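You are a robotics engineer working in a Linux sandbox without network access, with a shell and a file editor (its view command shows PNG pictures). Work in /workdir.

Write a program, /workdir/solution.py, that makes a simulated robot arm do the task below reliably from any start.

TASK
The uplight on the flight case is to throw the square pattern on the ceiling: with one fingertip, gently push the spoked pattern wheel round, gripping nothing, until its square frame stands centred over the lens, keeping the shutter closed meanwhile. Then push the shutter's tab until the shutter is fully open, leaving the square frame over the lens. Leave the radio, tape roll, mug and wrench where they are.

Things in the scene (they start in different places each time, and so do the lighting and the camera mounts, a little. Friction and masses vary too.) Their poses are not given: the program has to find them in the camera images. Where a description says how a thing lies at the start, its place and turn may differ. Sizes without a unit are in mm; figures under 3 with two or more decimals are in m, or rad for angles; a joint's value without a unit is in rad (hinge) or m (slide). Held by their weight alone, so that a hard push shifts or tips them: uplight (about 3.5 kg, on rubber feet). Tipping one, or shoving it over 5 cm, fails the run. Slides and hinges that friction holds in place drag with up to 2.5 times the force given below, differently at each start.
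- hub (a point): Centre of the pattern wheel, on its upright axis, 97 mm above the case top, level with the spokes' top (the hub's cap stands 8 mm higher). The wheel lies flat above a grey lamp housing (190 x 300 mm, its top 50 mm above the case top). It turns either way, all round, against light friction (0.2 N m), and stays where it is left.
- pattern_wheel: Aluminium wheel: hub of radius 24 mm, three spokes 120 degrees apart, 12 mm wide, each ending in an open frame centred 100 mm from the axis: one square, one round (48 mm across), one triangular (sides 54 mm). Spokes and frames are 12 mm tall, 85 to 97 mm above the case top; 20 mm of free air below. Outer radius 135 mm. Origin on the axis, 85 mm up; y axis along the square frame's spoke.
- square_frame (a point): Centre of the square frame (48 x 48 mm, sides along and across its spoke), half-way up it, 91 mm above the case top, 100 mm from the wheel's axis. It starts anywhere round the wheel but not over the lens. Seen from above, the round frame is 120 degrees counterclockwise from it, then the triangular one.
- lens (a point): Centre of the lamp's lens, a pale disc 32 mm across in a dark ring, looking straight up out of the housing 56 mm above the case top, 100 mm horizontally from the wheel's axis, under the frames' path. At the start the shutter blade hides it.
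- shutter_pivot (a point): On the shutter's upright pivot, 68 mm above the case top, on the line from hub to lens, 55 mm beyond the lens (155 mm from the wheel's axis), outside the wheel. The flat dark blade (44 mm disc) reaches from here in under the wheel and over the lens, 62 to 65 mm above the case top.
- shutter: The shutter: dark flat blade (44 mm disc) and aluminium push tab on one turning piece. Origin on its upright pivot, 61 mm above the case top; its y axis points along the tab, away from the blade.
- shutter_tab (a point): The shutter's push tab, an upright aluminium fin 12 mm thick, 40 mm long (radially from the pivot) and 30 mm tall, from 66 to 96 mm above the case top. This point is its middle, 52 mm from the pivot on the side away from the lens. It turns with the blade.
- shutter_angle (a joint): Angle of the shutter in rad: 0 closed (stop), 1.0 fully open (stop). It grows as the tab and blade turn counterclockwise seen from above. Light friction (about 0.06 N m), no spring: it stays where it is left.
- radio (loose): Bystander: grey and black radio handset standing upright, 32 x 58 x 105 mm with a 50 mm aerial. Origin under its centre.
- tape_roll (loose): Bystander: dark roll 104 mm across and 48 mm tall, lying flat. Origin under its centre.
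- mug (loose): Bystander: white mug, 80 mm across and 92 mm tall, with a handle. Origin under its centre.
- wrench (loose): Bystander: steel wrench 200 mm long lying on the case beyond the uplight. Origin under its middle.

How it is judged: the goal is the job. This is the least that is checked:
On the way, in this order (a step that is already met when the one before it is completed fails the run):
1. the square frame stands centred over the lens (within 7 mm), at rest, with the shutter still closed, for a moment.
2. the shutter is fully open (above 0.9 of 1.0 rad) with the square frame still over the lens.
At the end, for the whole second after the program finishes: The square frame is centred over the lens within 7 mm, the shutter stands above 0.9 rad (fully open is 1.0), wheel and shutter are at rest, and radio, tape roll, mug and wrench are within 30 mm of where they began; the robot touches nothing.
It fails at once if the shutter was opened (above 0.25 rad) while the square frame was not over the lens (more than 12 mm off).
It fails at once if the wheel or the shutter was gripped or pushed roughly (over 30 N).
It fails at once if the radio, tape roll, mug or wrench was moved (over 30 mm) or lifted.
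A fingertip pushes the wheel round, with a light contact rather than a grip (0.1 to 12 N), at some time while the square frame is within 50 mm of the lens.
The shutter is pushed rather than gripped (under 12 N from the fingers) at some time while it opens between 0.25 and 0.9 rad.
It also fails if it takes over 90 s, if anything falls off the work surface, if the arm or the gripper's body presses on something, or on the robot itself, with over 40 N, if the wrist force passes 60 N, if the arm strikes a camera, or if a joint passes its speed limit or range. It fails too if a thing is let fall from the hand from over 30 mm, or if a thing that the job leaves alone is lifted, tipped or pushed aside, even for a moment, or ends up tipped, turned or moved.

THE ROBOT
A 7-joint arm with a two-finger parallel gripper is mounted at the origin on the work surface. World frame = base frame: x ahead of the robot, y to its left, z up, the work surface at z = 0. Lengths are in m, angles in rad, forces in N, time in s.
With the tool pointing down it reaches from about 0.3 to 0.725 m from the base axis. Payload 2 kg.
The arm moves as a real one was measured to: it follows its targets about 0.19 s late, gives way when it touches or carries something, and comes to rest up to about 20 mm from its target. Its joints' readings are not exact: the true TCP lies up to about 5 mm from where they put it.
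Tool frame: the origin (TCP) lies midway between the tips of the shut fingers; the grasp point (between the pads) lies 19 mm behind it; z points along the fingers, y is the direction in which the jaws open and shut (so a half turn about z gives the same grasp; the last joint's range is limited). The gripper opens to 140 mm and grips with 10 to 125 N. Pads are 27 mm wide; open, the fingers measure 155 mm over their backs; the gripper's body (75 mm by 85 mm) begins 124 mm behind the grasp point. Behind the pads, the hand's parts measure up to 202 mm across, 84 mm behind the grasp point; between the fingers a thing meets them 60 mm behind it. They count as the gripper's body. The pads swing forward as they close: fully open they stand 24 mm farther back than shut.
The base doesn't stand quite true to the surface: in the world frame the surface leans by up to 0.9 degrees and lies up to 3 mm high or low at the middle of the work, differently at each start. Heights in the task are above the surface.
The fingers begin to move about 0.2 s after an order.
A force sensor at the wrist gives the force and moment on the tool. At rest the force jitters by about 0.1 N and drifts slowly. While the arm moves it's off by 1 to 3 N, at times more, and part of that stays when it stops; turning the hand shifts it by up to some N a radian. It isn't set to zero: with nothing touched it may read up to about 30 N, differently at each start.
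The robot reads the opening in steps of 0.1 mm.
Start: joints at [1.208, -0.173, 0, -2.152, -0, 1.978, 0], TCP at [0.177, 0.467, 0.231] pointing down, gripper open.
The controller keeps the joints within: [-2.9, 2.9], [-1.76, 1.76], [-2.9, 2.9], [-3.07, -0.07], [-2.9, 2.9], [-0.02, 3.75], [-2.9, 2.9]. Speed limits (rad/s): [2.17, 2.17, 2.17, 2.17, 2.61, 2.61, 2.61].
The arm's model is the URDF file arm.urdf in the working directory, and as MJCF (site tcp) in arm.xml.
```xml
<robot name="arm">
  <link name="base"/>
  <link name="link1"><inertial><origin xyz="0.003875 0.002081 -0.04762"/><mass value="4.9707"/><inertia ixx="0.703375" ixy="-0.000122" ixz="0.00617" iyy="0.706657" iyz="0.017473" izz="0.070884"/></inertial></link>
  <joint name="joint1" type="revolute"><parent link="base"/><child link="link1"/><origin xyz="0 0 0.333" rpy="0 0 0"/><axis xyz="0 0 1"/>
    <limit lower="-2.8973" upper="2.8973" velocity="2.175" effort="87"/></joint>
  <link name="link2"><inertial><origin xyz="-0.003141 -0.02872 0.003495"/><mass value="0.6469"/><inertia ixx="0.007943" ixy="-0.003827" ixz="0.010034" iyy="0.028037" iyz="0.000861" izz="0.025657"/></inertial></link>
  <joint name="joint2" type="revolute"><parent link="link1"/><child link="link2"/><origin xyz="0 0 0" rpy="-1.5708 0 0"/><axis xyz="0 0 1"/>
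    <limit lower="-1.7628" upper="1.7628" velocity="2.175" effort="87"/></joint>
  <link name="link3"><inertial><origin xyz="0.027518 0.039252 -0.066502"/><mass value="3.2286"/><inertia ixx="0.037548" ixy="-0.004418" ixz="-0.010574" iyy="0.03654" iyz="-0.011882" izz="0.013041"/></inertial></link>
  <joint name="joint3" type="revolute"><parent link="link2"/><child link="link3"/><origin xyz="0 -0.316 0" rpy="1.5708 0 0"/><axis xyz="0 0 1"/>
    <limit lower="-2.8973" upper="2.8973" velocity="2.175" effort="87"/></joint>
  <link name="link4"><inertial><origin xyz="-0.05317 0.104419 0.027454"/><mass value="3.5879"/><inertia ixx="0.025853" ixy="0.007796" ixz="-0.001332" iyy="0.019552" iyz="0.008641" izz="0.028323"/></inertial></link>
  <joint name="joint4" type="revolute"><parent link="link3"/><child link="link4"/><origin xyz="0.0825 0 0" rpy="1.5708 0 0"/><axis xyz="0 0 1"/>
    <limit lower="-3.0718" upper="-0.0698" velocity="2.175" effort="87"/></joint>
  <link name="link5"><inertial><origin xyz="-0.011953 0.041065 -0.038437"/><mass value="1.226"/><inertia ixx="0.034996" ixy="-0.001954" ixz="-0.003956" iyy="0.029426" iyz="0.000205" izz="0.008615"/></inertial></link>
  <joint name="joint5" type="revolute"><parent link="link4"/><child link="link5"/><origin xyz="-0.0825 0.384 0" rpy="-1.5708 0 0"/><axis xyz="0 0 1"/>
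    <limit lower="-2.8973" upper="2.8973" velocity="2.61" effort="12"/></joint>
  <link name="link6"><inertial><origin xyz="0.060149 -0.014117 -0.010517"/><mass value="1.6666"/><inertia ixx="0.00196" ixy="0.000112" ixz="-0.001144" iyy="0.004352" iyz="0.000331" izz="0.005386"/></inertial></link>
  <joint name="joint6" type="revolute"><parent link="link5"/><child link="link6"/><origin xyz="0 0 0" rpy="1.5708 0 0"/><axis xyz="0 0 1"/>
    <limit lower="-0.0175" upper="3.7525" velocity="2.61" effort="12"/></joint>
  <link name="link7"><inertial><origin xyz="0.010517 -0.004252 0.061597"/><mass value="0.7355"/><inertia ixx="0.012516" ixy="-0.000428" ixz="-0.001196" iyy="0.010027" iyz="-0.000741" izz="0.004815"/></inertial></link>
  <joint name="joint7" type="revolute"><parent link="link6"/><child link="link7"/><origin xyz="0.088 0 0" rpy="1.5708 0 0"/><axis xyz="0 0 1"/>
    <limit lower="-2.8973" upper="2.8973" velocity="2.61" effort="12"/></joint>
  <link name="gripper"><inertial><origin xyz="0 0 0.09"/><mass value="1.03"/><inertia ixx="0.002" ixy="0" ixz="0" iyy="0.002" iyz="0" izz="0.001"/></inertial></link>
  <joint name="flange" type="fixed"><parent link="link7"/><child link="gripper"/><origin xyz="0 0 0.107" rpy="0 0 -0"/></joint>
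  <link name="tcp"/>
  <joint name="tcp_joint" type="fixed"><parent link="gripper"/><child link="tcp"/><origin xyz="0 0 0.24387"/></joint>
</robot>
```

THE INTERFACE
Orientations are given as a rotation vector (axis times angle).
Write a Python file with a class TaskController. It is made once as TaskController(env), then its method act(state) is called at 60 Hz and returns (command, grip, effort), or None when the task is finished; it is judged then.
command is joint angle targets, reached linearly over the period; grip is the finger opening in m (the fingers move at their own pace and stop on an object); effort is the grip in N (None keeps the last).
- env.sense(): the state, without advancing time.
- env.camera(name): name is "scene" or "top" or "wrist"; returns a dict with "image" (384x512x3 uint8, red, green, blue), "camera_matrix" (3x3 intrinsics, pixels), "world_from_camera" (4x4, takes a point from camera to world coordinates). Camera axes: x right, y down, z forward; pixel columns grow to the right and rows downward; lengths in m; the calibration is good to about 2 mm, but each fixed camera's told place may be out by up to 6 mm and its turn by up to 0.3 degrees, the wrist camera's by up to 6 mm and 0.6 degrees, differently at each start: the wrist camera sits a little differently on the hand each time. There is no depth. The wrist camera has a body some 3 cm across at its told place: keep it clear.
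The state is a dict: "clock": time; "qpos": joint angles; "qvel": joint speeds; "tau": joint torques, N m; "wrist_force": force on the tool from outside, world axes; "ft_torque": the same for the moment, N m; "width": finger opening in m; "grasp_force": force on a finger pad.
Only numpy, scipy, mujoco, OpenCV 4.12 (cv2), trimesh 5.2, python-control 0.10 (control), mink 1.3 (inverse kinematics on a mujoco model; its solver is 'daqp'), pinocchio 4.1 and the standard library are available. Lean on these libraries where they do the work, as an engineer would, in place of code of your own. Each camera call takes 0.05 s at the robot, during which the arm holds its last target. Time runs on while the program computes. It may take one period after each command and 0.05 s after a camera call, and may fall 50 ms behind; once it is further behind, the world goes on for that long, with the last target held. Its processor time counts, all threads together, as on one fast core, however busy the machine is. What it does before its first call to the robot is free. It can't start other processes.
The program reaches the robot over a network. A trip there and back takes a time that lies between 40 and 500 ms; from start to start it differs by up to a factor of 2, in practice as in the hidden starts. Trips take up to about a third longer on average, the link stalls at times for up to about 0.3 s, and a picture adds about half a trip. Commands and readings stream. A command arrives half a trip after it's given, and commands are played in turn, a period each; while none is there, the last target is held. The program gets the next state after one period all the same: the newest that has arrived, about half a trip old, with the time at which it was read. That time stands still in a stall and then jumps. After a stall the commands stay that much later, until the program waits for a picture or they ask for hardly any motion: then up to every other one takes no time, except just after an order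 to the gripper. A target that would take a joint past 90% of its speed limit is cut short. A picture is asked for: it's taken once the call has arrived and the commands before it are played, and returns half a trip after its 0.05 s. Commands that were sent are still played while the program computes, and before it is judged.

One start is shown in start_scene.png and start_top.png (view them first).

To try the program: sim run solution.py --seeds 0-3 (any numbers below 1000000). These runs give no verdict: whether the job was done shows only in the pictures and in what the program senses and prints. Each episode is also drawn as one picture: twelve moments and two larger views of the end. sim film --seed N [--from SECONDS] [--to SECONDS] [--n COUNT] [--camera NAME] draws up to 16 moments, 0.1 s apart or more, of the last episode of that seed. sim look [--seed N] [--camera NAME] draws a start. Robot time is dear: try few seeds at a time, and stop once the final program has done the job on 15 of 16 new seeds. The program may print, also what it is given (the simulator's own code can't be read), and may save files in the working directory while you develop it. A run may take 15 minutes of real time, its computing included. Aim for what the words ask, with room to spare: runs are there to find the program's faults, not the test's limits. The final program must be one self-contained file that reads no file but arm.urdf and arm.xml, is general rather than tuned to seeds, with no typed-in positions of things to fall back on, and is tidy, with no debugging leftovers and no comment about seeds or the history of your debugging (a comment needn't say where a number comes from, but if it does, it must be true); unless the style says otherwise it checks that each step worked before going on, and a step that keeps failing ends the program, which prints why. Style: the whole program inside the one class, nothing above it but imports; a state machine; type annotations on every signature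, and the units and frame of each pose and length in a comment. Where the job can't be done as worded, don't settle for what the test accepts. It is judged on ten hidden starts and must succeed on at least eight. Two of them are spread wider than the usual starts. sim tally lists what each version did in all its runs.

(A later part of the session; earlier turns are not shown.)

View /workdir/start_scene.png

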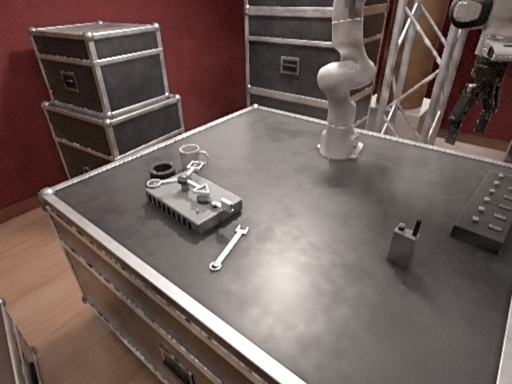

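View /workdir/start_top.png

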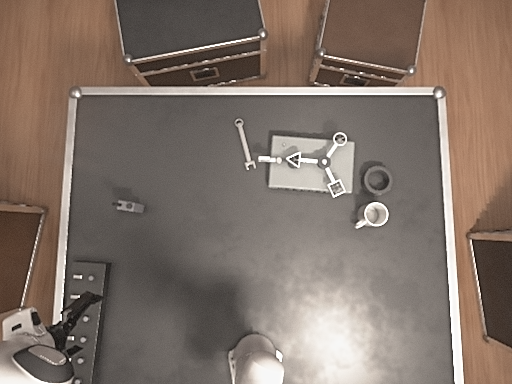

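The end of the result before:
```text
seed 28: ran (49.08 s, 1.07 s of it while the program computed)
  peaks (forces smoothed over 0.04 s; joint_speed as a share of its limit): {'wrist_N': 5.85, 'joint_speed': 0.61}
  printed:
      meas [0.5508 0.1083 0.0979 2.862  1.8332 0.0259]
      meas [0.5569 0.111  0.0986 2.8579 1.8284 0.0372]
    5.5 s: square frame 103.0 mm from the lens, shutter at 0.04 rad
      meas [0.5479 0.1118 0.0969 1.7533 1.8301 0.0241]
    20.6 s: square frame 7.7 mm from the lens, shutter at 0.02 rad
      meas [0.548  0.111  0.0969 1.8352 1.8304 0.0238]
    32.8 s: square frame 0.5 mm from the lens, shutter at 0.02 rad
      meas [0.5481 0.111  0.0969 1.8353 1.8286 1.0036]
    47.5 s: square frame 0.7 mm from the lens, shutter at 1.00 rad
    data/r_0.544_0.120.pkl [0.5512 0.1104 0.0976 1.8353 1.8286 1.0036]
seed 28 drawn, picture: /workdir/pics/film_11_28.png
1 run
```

```bash
cd /workdir; sim run solution.py --seeds 100-103
```

```text
seed 100: ran (38.35 s, 0.78 s of it while the program computed)
  peaks (forces smoothed over 0.04 s; joint_speed as a share of its limit): {'wrist_N': 4.79, 'joint_speed': 0.62}
  printed:
    6.4 s: square frame 100.3 mm from the lens, shutter at 0.05 rad
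    21.1 s: square frame 2.4 mm from the lens, shutter at 0.06 rad
    36.9 s: square frame 2.2 mm from the lens, shutter at 1.00 rad
seed 101: ran (42.19 s, 0.84 s of it while the program computed)
  peaks (forces smoothed over 0.04 s; joint_speed as a share of its limit): {'wrist_N': 4.85, 'joint_speed': 0.61}
  printed:
    6.9 s: square frame 215.2 mm from the lens, shutter at 0.09 rad
    26.3 s: square frame 0.9 mm from the lens, shutter at 0.10 rad
    40.7 s: square frame 1.0 mm from the lens, shutter at 1.03 rad
seed 102: ran (43.36 s, 0.83 s of it while the program computed)
  peaks (forces smoothed over 0.04 s; joint_speed as a share of its limit): {'wrist_N': 5.34, 'joint_speed': 0.61}
  printed:
    7.5 s: square frame 232.8 mm from the lens, shutter at 0.05 rad
    27.2 s: square frame 2.1 mm from the lens, shutter at 0.04 rad
    41.9 s: square frame 2.1 mm from the lens, shutter at 0.99 rad
seed 103: ran (40.2 s, 0.84 s of it while the program computed)
  peaks (forces smoothed over 0.04 s; joint_speed as a share of its limit): {'wrist_N': 4.42, 'joint_speed': 0.62}
  printed:
    7.1 s: square frame 153.6 mm from the lens, shutter at 0.02 rad
    23.7 s: square frame 2.7 mm from the lens, shutter at 0.03 rad
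    38.7 s: square frame 2.5 mm from the lens, shutter at 1.02 rad
seed 100 drawn, picture: /workdir/pics/film_15_100.png
seed 101 drawn, picture: /workdir/pics/film_15_101.png
seed 102 drawn, picture: /workdir/pics/film_15_102.png
seed 103 drawn, picture: /workdir/pics/film_15_103.png
4 run
```

```bash
cd /workdir; sim run solution.py --seeds 104-109
```

View /workdir/pics/film_15_102.png

```text
seed 104: ran (39.61 s, 0.83 s of it while the program computed)
  peaks (forces smoothed over 0.04 s; joint_speed as a share of its limit): {'wrist_N': 6.2, 'joint_speed': 0.61}
  printed:
    6.8 s: square frame 252.4 mm from the lens, shutter at 0.06 rad
    23.3 s: square frame 1.2 mm from the lens, shutter at 0.06 rad
    38.1 s: square frame 1.2 mm from the lens, shutter at 1.00 rad
seed 105: ran (39.69 s, 0.8 s of it while the program computed)
  peaks (forces smoothed over 0.04 s; joint_speed as a share of its limit): {'wrist_N': 5.37, 'joint_speed': 0.62}
  printed:
    6.3 s: square frame 262.3 mm from the lens, shutter at 0.01 rad
    23.2 s: square frame 0.7 mm from the lens, shutter at 0.01 rad
    38.2 s: square frame 0.7 mm from the lens, shutter at 1.01 rad
seed 106: ran (40.11 s, 0.8 s of it while the program computed)
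  peaks (forces smoothed over 0.04 s; joint_speed as a share of its limit): {'wrist_N': 4.61, 'joint_speed': 0.61}
  printed:
    6.7 s: square frame 104.4 mm from the lens, shutter at 0.04 rad
    22.2 s: square frame 1.9 mm from the lens, shutter at 0.01 rad
    38.6 s: square frame 1.8 mm from the lens, shutter at 1.01 rad
seed 107: ran (41.38 s, 0.84 s of it while the program computed)
  peaks (forces smoothed over 0.04 s; joint_speed as a share of its limit): {'wrist_N': 5.41, 'joint_speed': 0.61}
  printed:
    6.5 s: square frame 306.3 mm from the lens, shutter at 0.02 rad
    24.6 s: square frame 1.4 mm from the lens, shutter at 0.01 rad
    39.9 s: square frame 1.3 mm from the lens, shutter at 1.00 rad
seed 108: ran (39.48 s, 0.76 s of it while the program computed)
  peaks (forces smoothed over 0.04 s; joint_speed as a share of its limit): {'wrist_N': 4.81, 'joint_speed': 0.62}
  printed:
    7.5 s: square frame 191.0 mm from the lens, shutter at 0.01 rad
    23.1 s: square frame 1.5 mm from the lens, shutter at 0.01 rad
    38.0 s: square frame 1.2 mm from the lens, shutter at 1.01 rad
seed 109: ran (57.58 s, 0.94 s of it while the program computed)
  peaks (forces smoothed over 0.04 s; joint_speed as a share of its limit): {'wrist_N': 6.21, 'joint_speed': 0.61}
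  printed:
    7.6 s: square frame 271.8 mm from the lens, shutter at 0.03 rad
    27.7 s: square frame 3.8 mm from the lens, shutter at 0.03 rad
    40.7 s: square frame 0.3 mm from the lens, shutter at 0.03 rad
    56.1 s: square frame 0.0 mm from the lens, shutter at 1.04 rad
seed 104 drawn, picture: /workdir/pics/film_21_104.png
seed 105 drawn, picture: /workdir/pics/film_21_105.png
seed 106 drawn, picture: /workdir/pics/film_21_106.png
seed 107 drawn, picture: /workdir/pics/film_21_107.png
seed 108 drawn, picture: /workdir/pics/film_21_108.png
seed 109 drawn, picture: /workdir/pics/film_21_109.png
6 run
```

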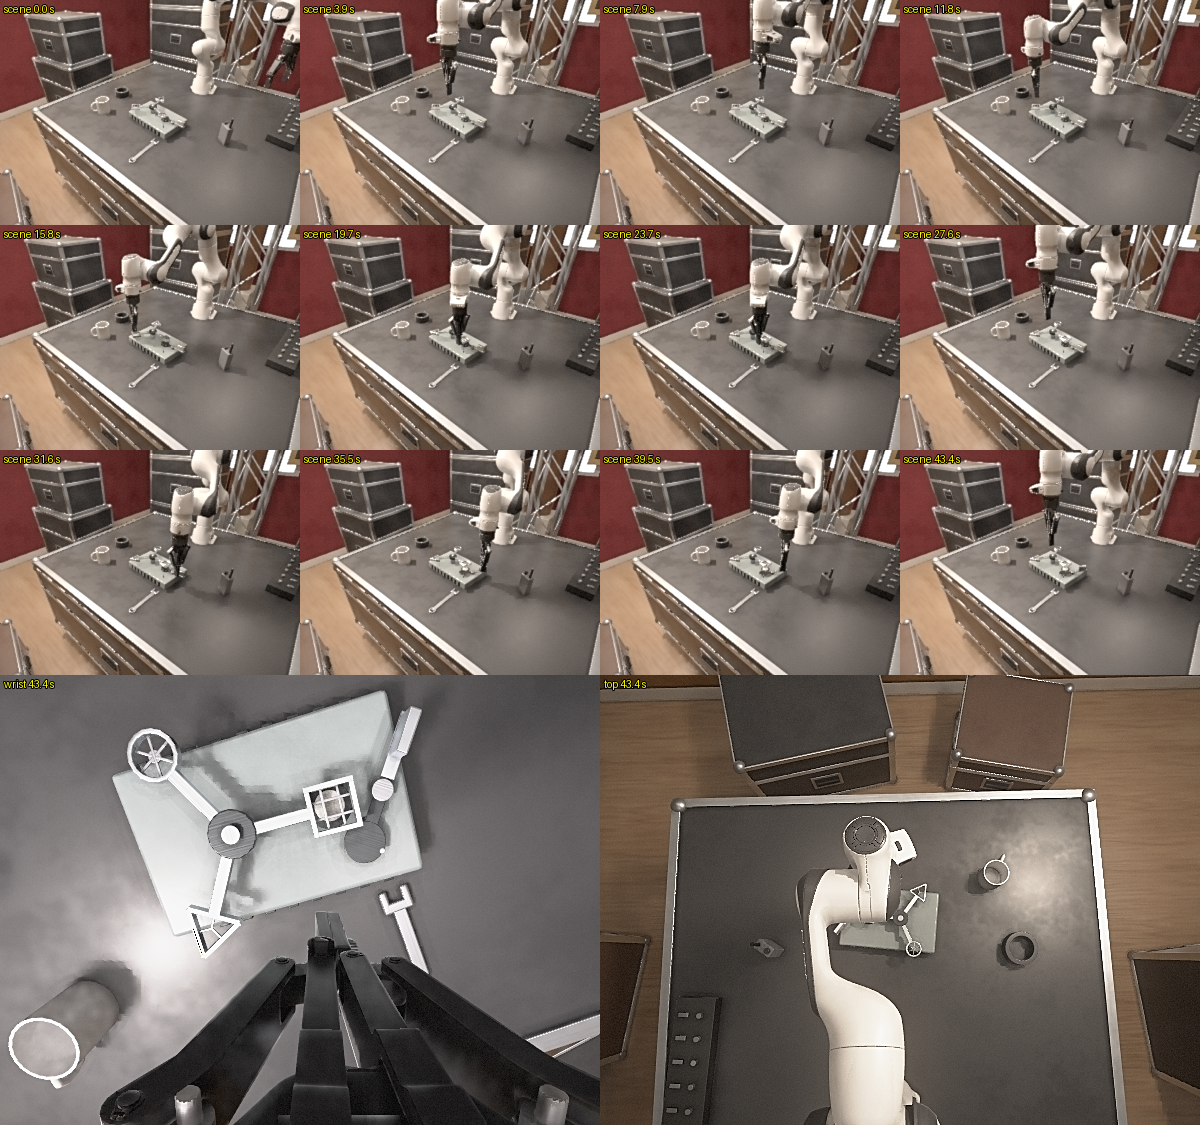

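```bash
cd /workdir; sim run solution.py --seeds 110-115; sim tally; python3 -c "
import cv2,glob,numpy as np
I=[cv2.imread(glob.glob(f'pics/film_*_{s}.png')[0]) for s in range(100,116)]
g=lambda R,n:np.vstack([np.hstack(R[i:i+n]) for i in range(0,16,n)])
cv2.imwrite('m.png',g([i[675:1000,50:550] for i in I],4))
cv2.imwrite('m2.png',g([np.hstack([i[40:200,30:290],i[490:650,930:1190]]) for i in I],4))"
```

View /workdir/m.png

View /workdir/m2.png

```text
seed 110: ran (41.23 s, 0.85 s of it while the program computed)
  peaks (forces smoothed over 0.04 s; joint_speed as a share of its limit): {'wrist_N': 5.28, 'joint_speed': 0.61}
  printed:
    7.8 s: square frame 190.9 mm from the lens, shutter at 0.09 rad
    23.7 s: square frame 1.9 mm from the lens, shutter at 0.09 rad
    39.7 s: square frame 2.0 mm from the lens, shutter at 1.01 rad
seed 111: ran (44.58 s, 1.18 s of it while the program computed)
  peaks (forces smoothed over 0.04 s; joint_speed as a share of its limit): {'wrist_N': 6.26, 'joint_speed': 0.61}
  printed:
    The wrist picture was unclear
    The wrist picture was unclear
    9.8 s: square frame 195.0 mm from the lens, shutter at 0.01 rad
    28.0 s: square frame 2.4 mm from the lens, shutter at 0.02 rad
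    43.1 s: square frame 2.3 mm from the lens, shutter at 1.01 rad
seed 112: ran (39.05 s, 0.76 s of it while the program computed)
  peaks (forces smoothed over 0.04 s; joint_speed as a share of its limit): {'wrist_N': 5.19, 'joint_speed': 0.62}
  printed:
    6.3 s: square frame 115.7 mm from the lens, shutter at 0.05 rad
    22.4 s: square frame 2.1 mm from the lens, shutter at 0.05 rad
    37.5 s: square frame 2.0 mm from the lens, shutter at 1.02 rad
seed 113: ran (44.15 s, 0.86 s of it while the program computed)
  peaks (forces smoothed over 0.04 s; joint_speed as a share of its limit): {'wrist_N': 4.53, 'joint_speed': 0.62}
  printed:
    7.1 s: square frame 291.3 mm from the lens, shutter at 0.08 rad
    27.9 s: square frame 1.3 mm from the lens, shutter at 0.08 rad
    42.6 s: square frame 1.1 mm from the lens, shutter at 1.00 rad
seed 114: ran (43.28 s, 0.79 s of it while the program computed)
  peaks (forces smoothed over 0.04 s; joint_speed as a share of its limit): {'wrist_N': 5.22, 'joint_speed': 0.61}
  printed:
    6.9 s: square frame 268.1 mm from the lens, shutter at 0.05 rad
    27.5 s: square frame 1.1 mm from the lens, shutter at 0.06 rad
    41.8 s: square frame 1.1 mm from the lens, shutter at 1.01 rad
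seed 115: ran (37.34 s, 0.83 s of it while the program computed)
  peaks (forces smoothed over 0.04 s; joint_speed as a share of its limit): {'wrist_N': 5.22, 'joint_speed': 0.61}
  printed:
    7.2 s: square frame 80.5 mm from the lens, shutter at 0.01 rad
    21.2 s: square frame 0.3 mm from the lens, shutter at -0.00 rad
    35.8 s: square frame 0.7 mm from the lens, shutter at 1.01 rad
seed 110 drawn, picture: /workdir/pics/film_27_110.png
seed 111 drawn, picture: /workdir/pics/film_27_111.png
seed 112 drawn, picture: /workdir/pics/film_27_112.png
seed 113 drawn, picture: /workdir/pics/film_27_113.png
seed 114 drawn, picture: /workdir/pics/film_27_114.png
seed 115 drawn, picture: /workdir/pics/film_27_115.png
6 run
version 1, probe0.py: 2 runs, on seeds 1-2; peak wrist force 0 N, highest fall 0 mm, largest shift of a thing to be left alone 0 mm
version 2, probe1.py: 2 runs, on seeds 1-2; peak wrist force 1 N, highest fall 0 mm, largest shift of a thing to be left alone 0 mm
version 3, dbg.py: 1 runs, on seeds 1; peak wrist force 12 N, highest fall 0 mm, largest shift of a thing to be left alone 0 mm
version 4, dbg.py: 3 runs, on seeds 0,4-5; peak wrist force 6 N, highest fall 0 mm, largest shift of a thing to be left alone 0 mm
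version 5, dbg.py: 1 runs, on seeds 12; peak wrist force 6 N, highest fall 0 mm, largest shift of a thing to be left alone 0 mm
version 6, dbg2.py: 1 runs, on seeds 25; peak wrist force 5 N, highest fall 0 mm, largest shift of a thing to be left alone 0 mm
version 7, dbg.py: 1 runs, on seeds 28; peak wrist force 6 N, highest fall 0 mm, largest shift of a thing to be left alone 0 mm
version 8, solution.py as it stands: 16 runs, on seeds 100-115; peak wrist force 6 N, highest fall 0 mm, largest shift of a thing to be left alone 0 mm
```

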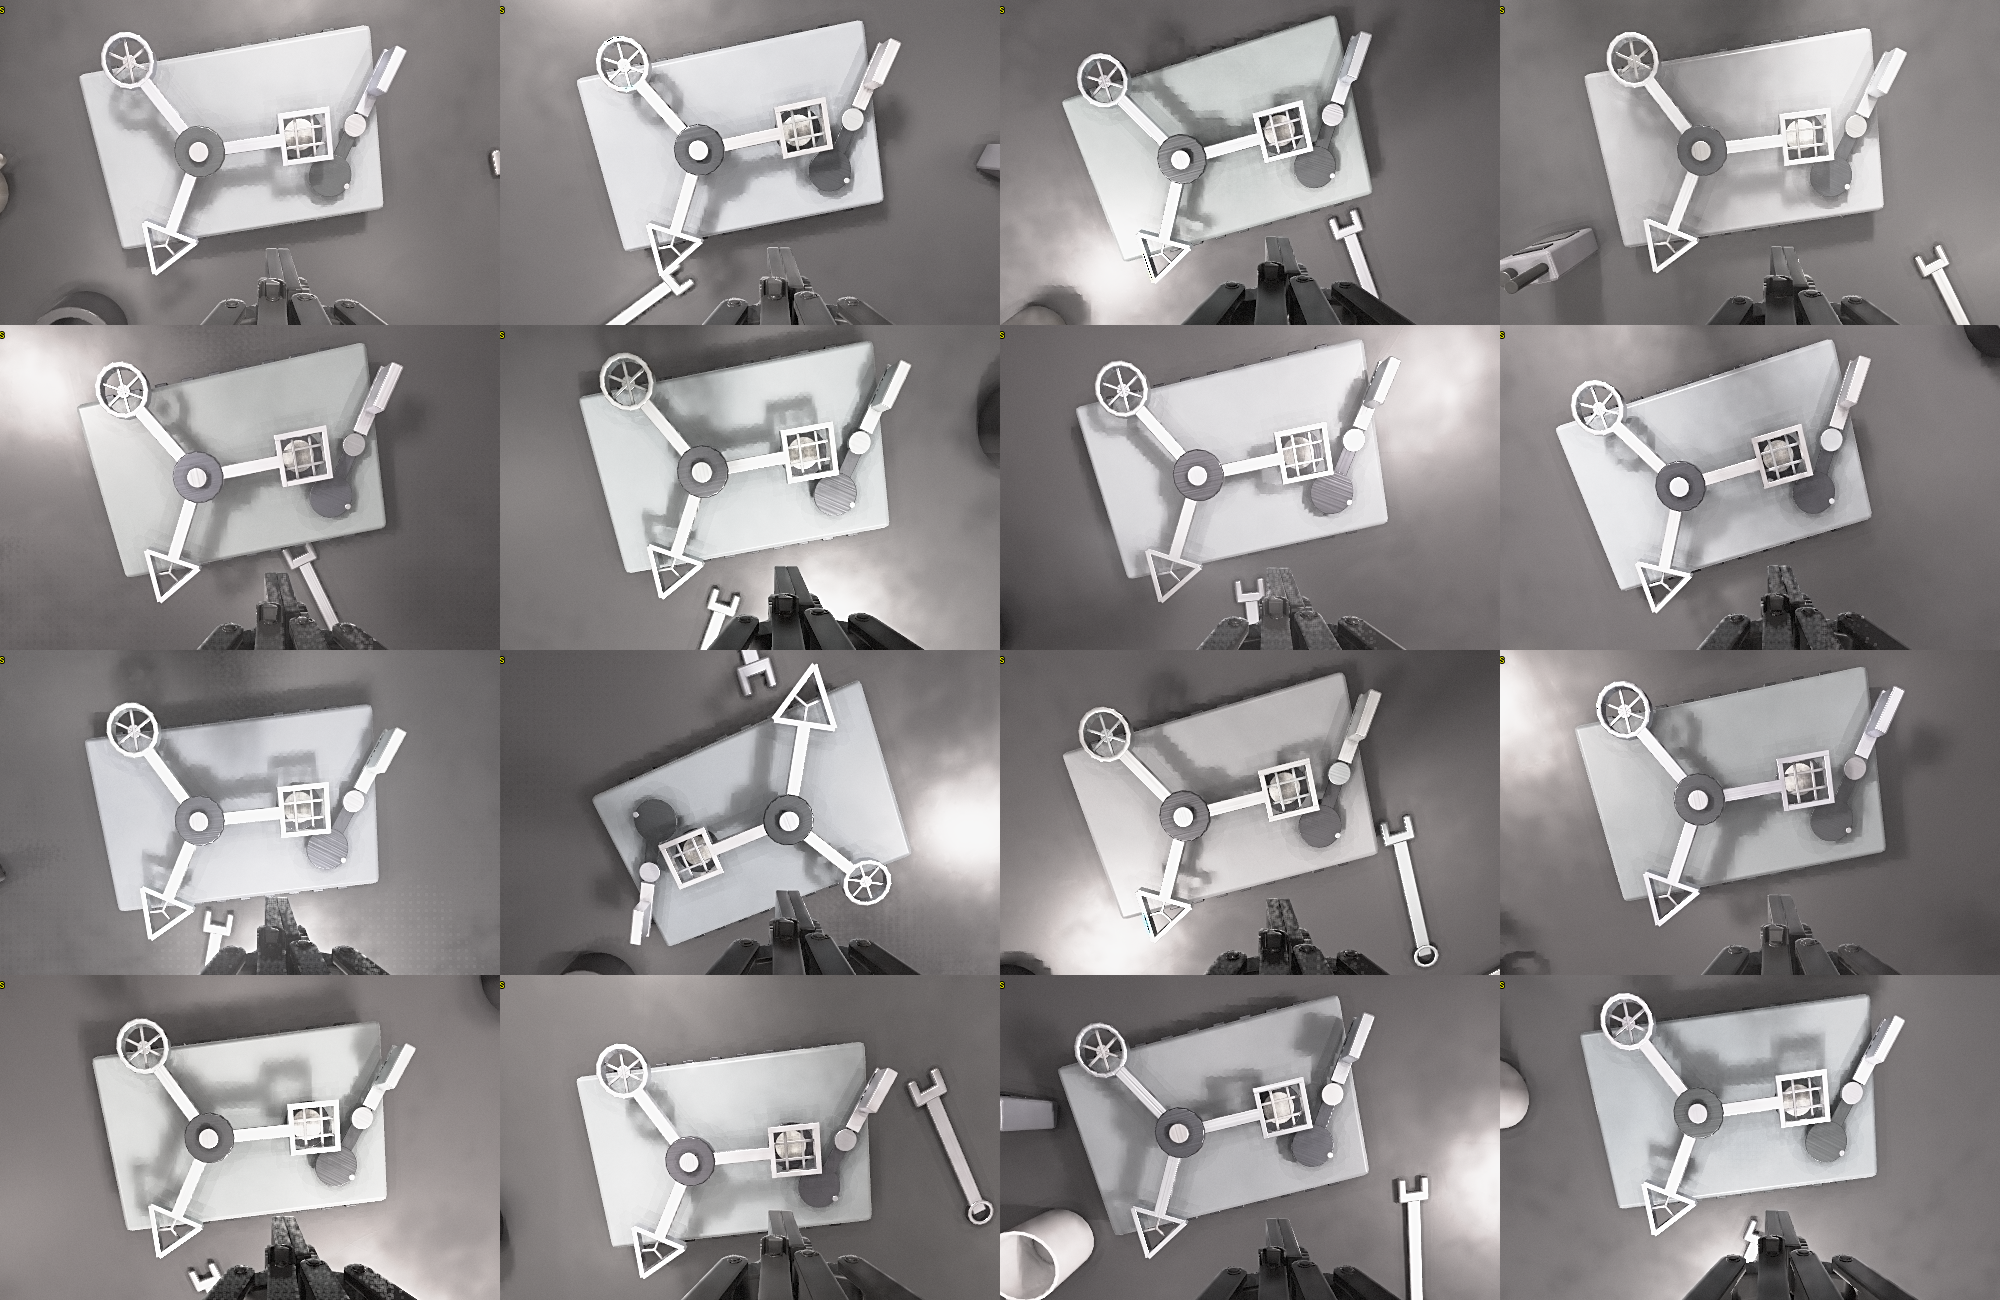

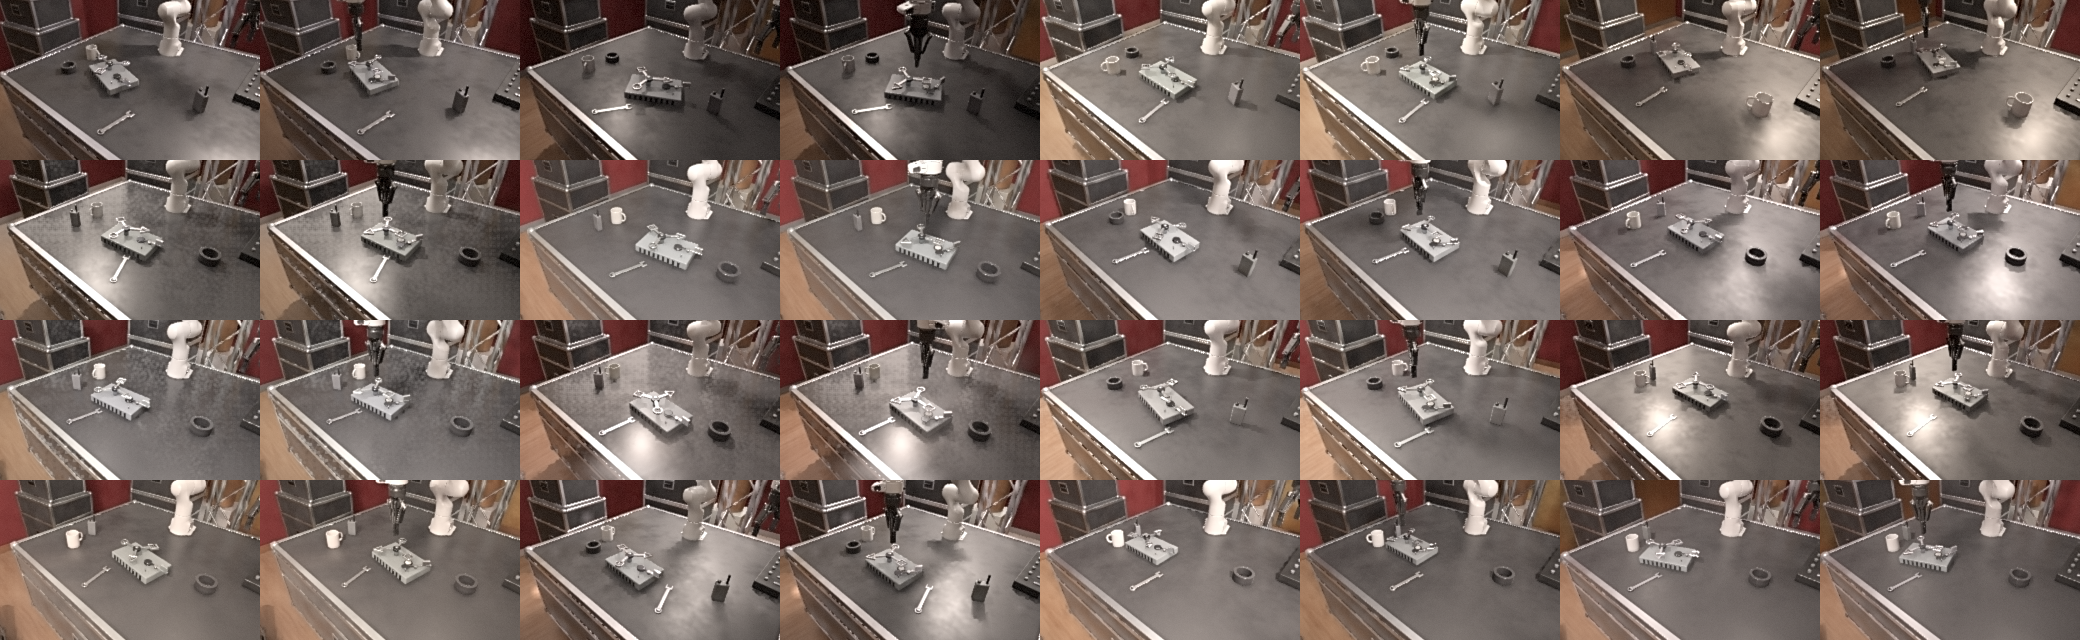

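```bash
cd /workdir; f=$(sim film --seed 111 --from 3.5 --to 10 --n 12 --camera wrist | grep -o '/workdir.*png'); cp $f m.png; mkdir -p dev; mv an*.py dbg*.py det.py k.py o?.py off.py pl.py probe?.py tail.py z.py looks.txt data m2.png m.png dev/; ls
```

View /workdir/dev/m.png

```text
arm.urdf
arm.xml
dev
pics
solution.py
start_scene.png
start_top.png
```

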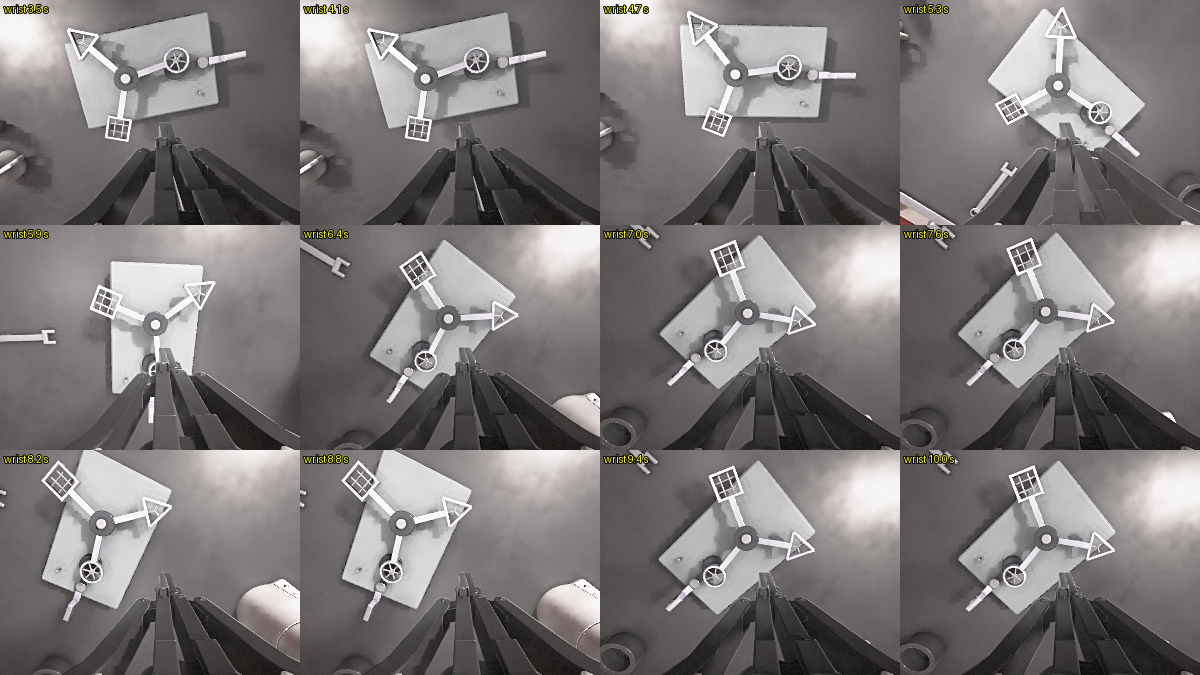

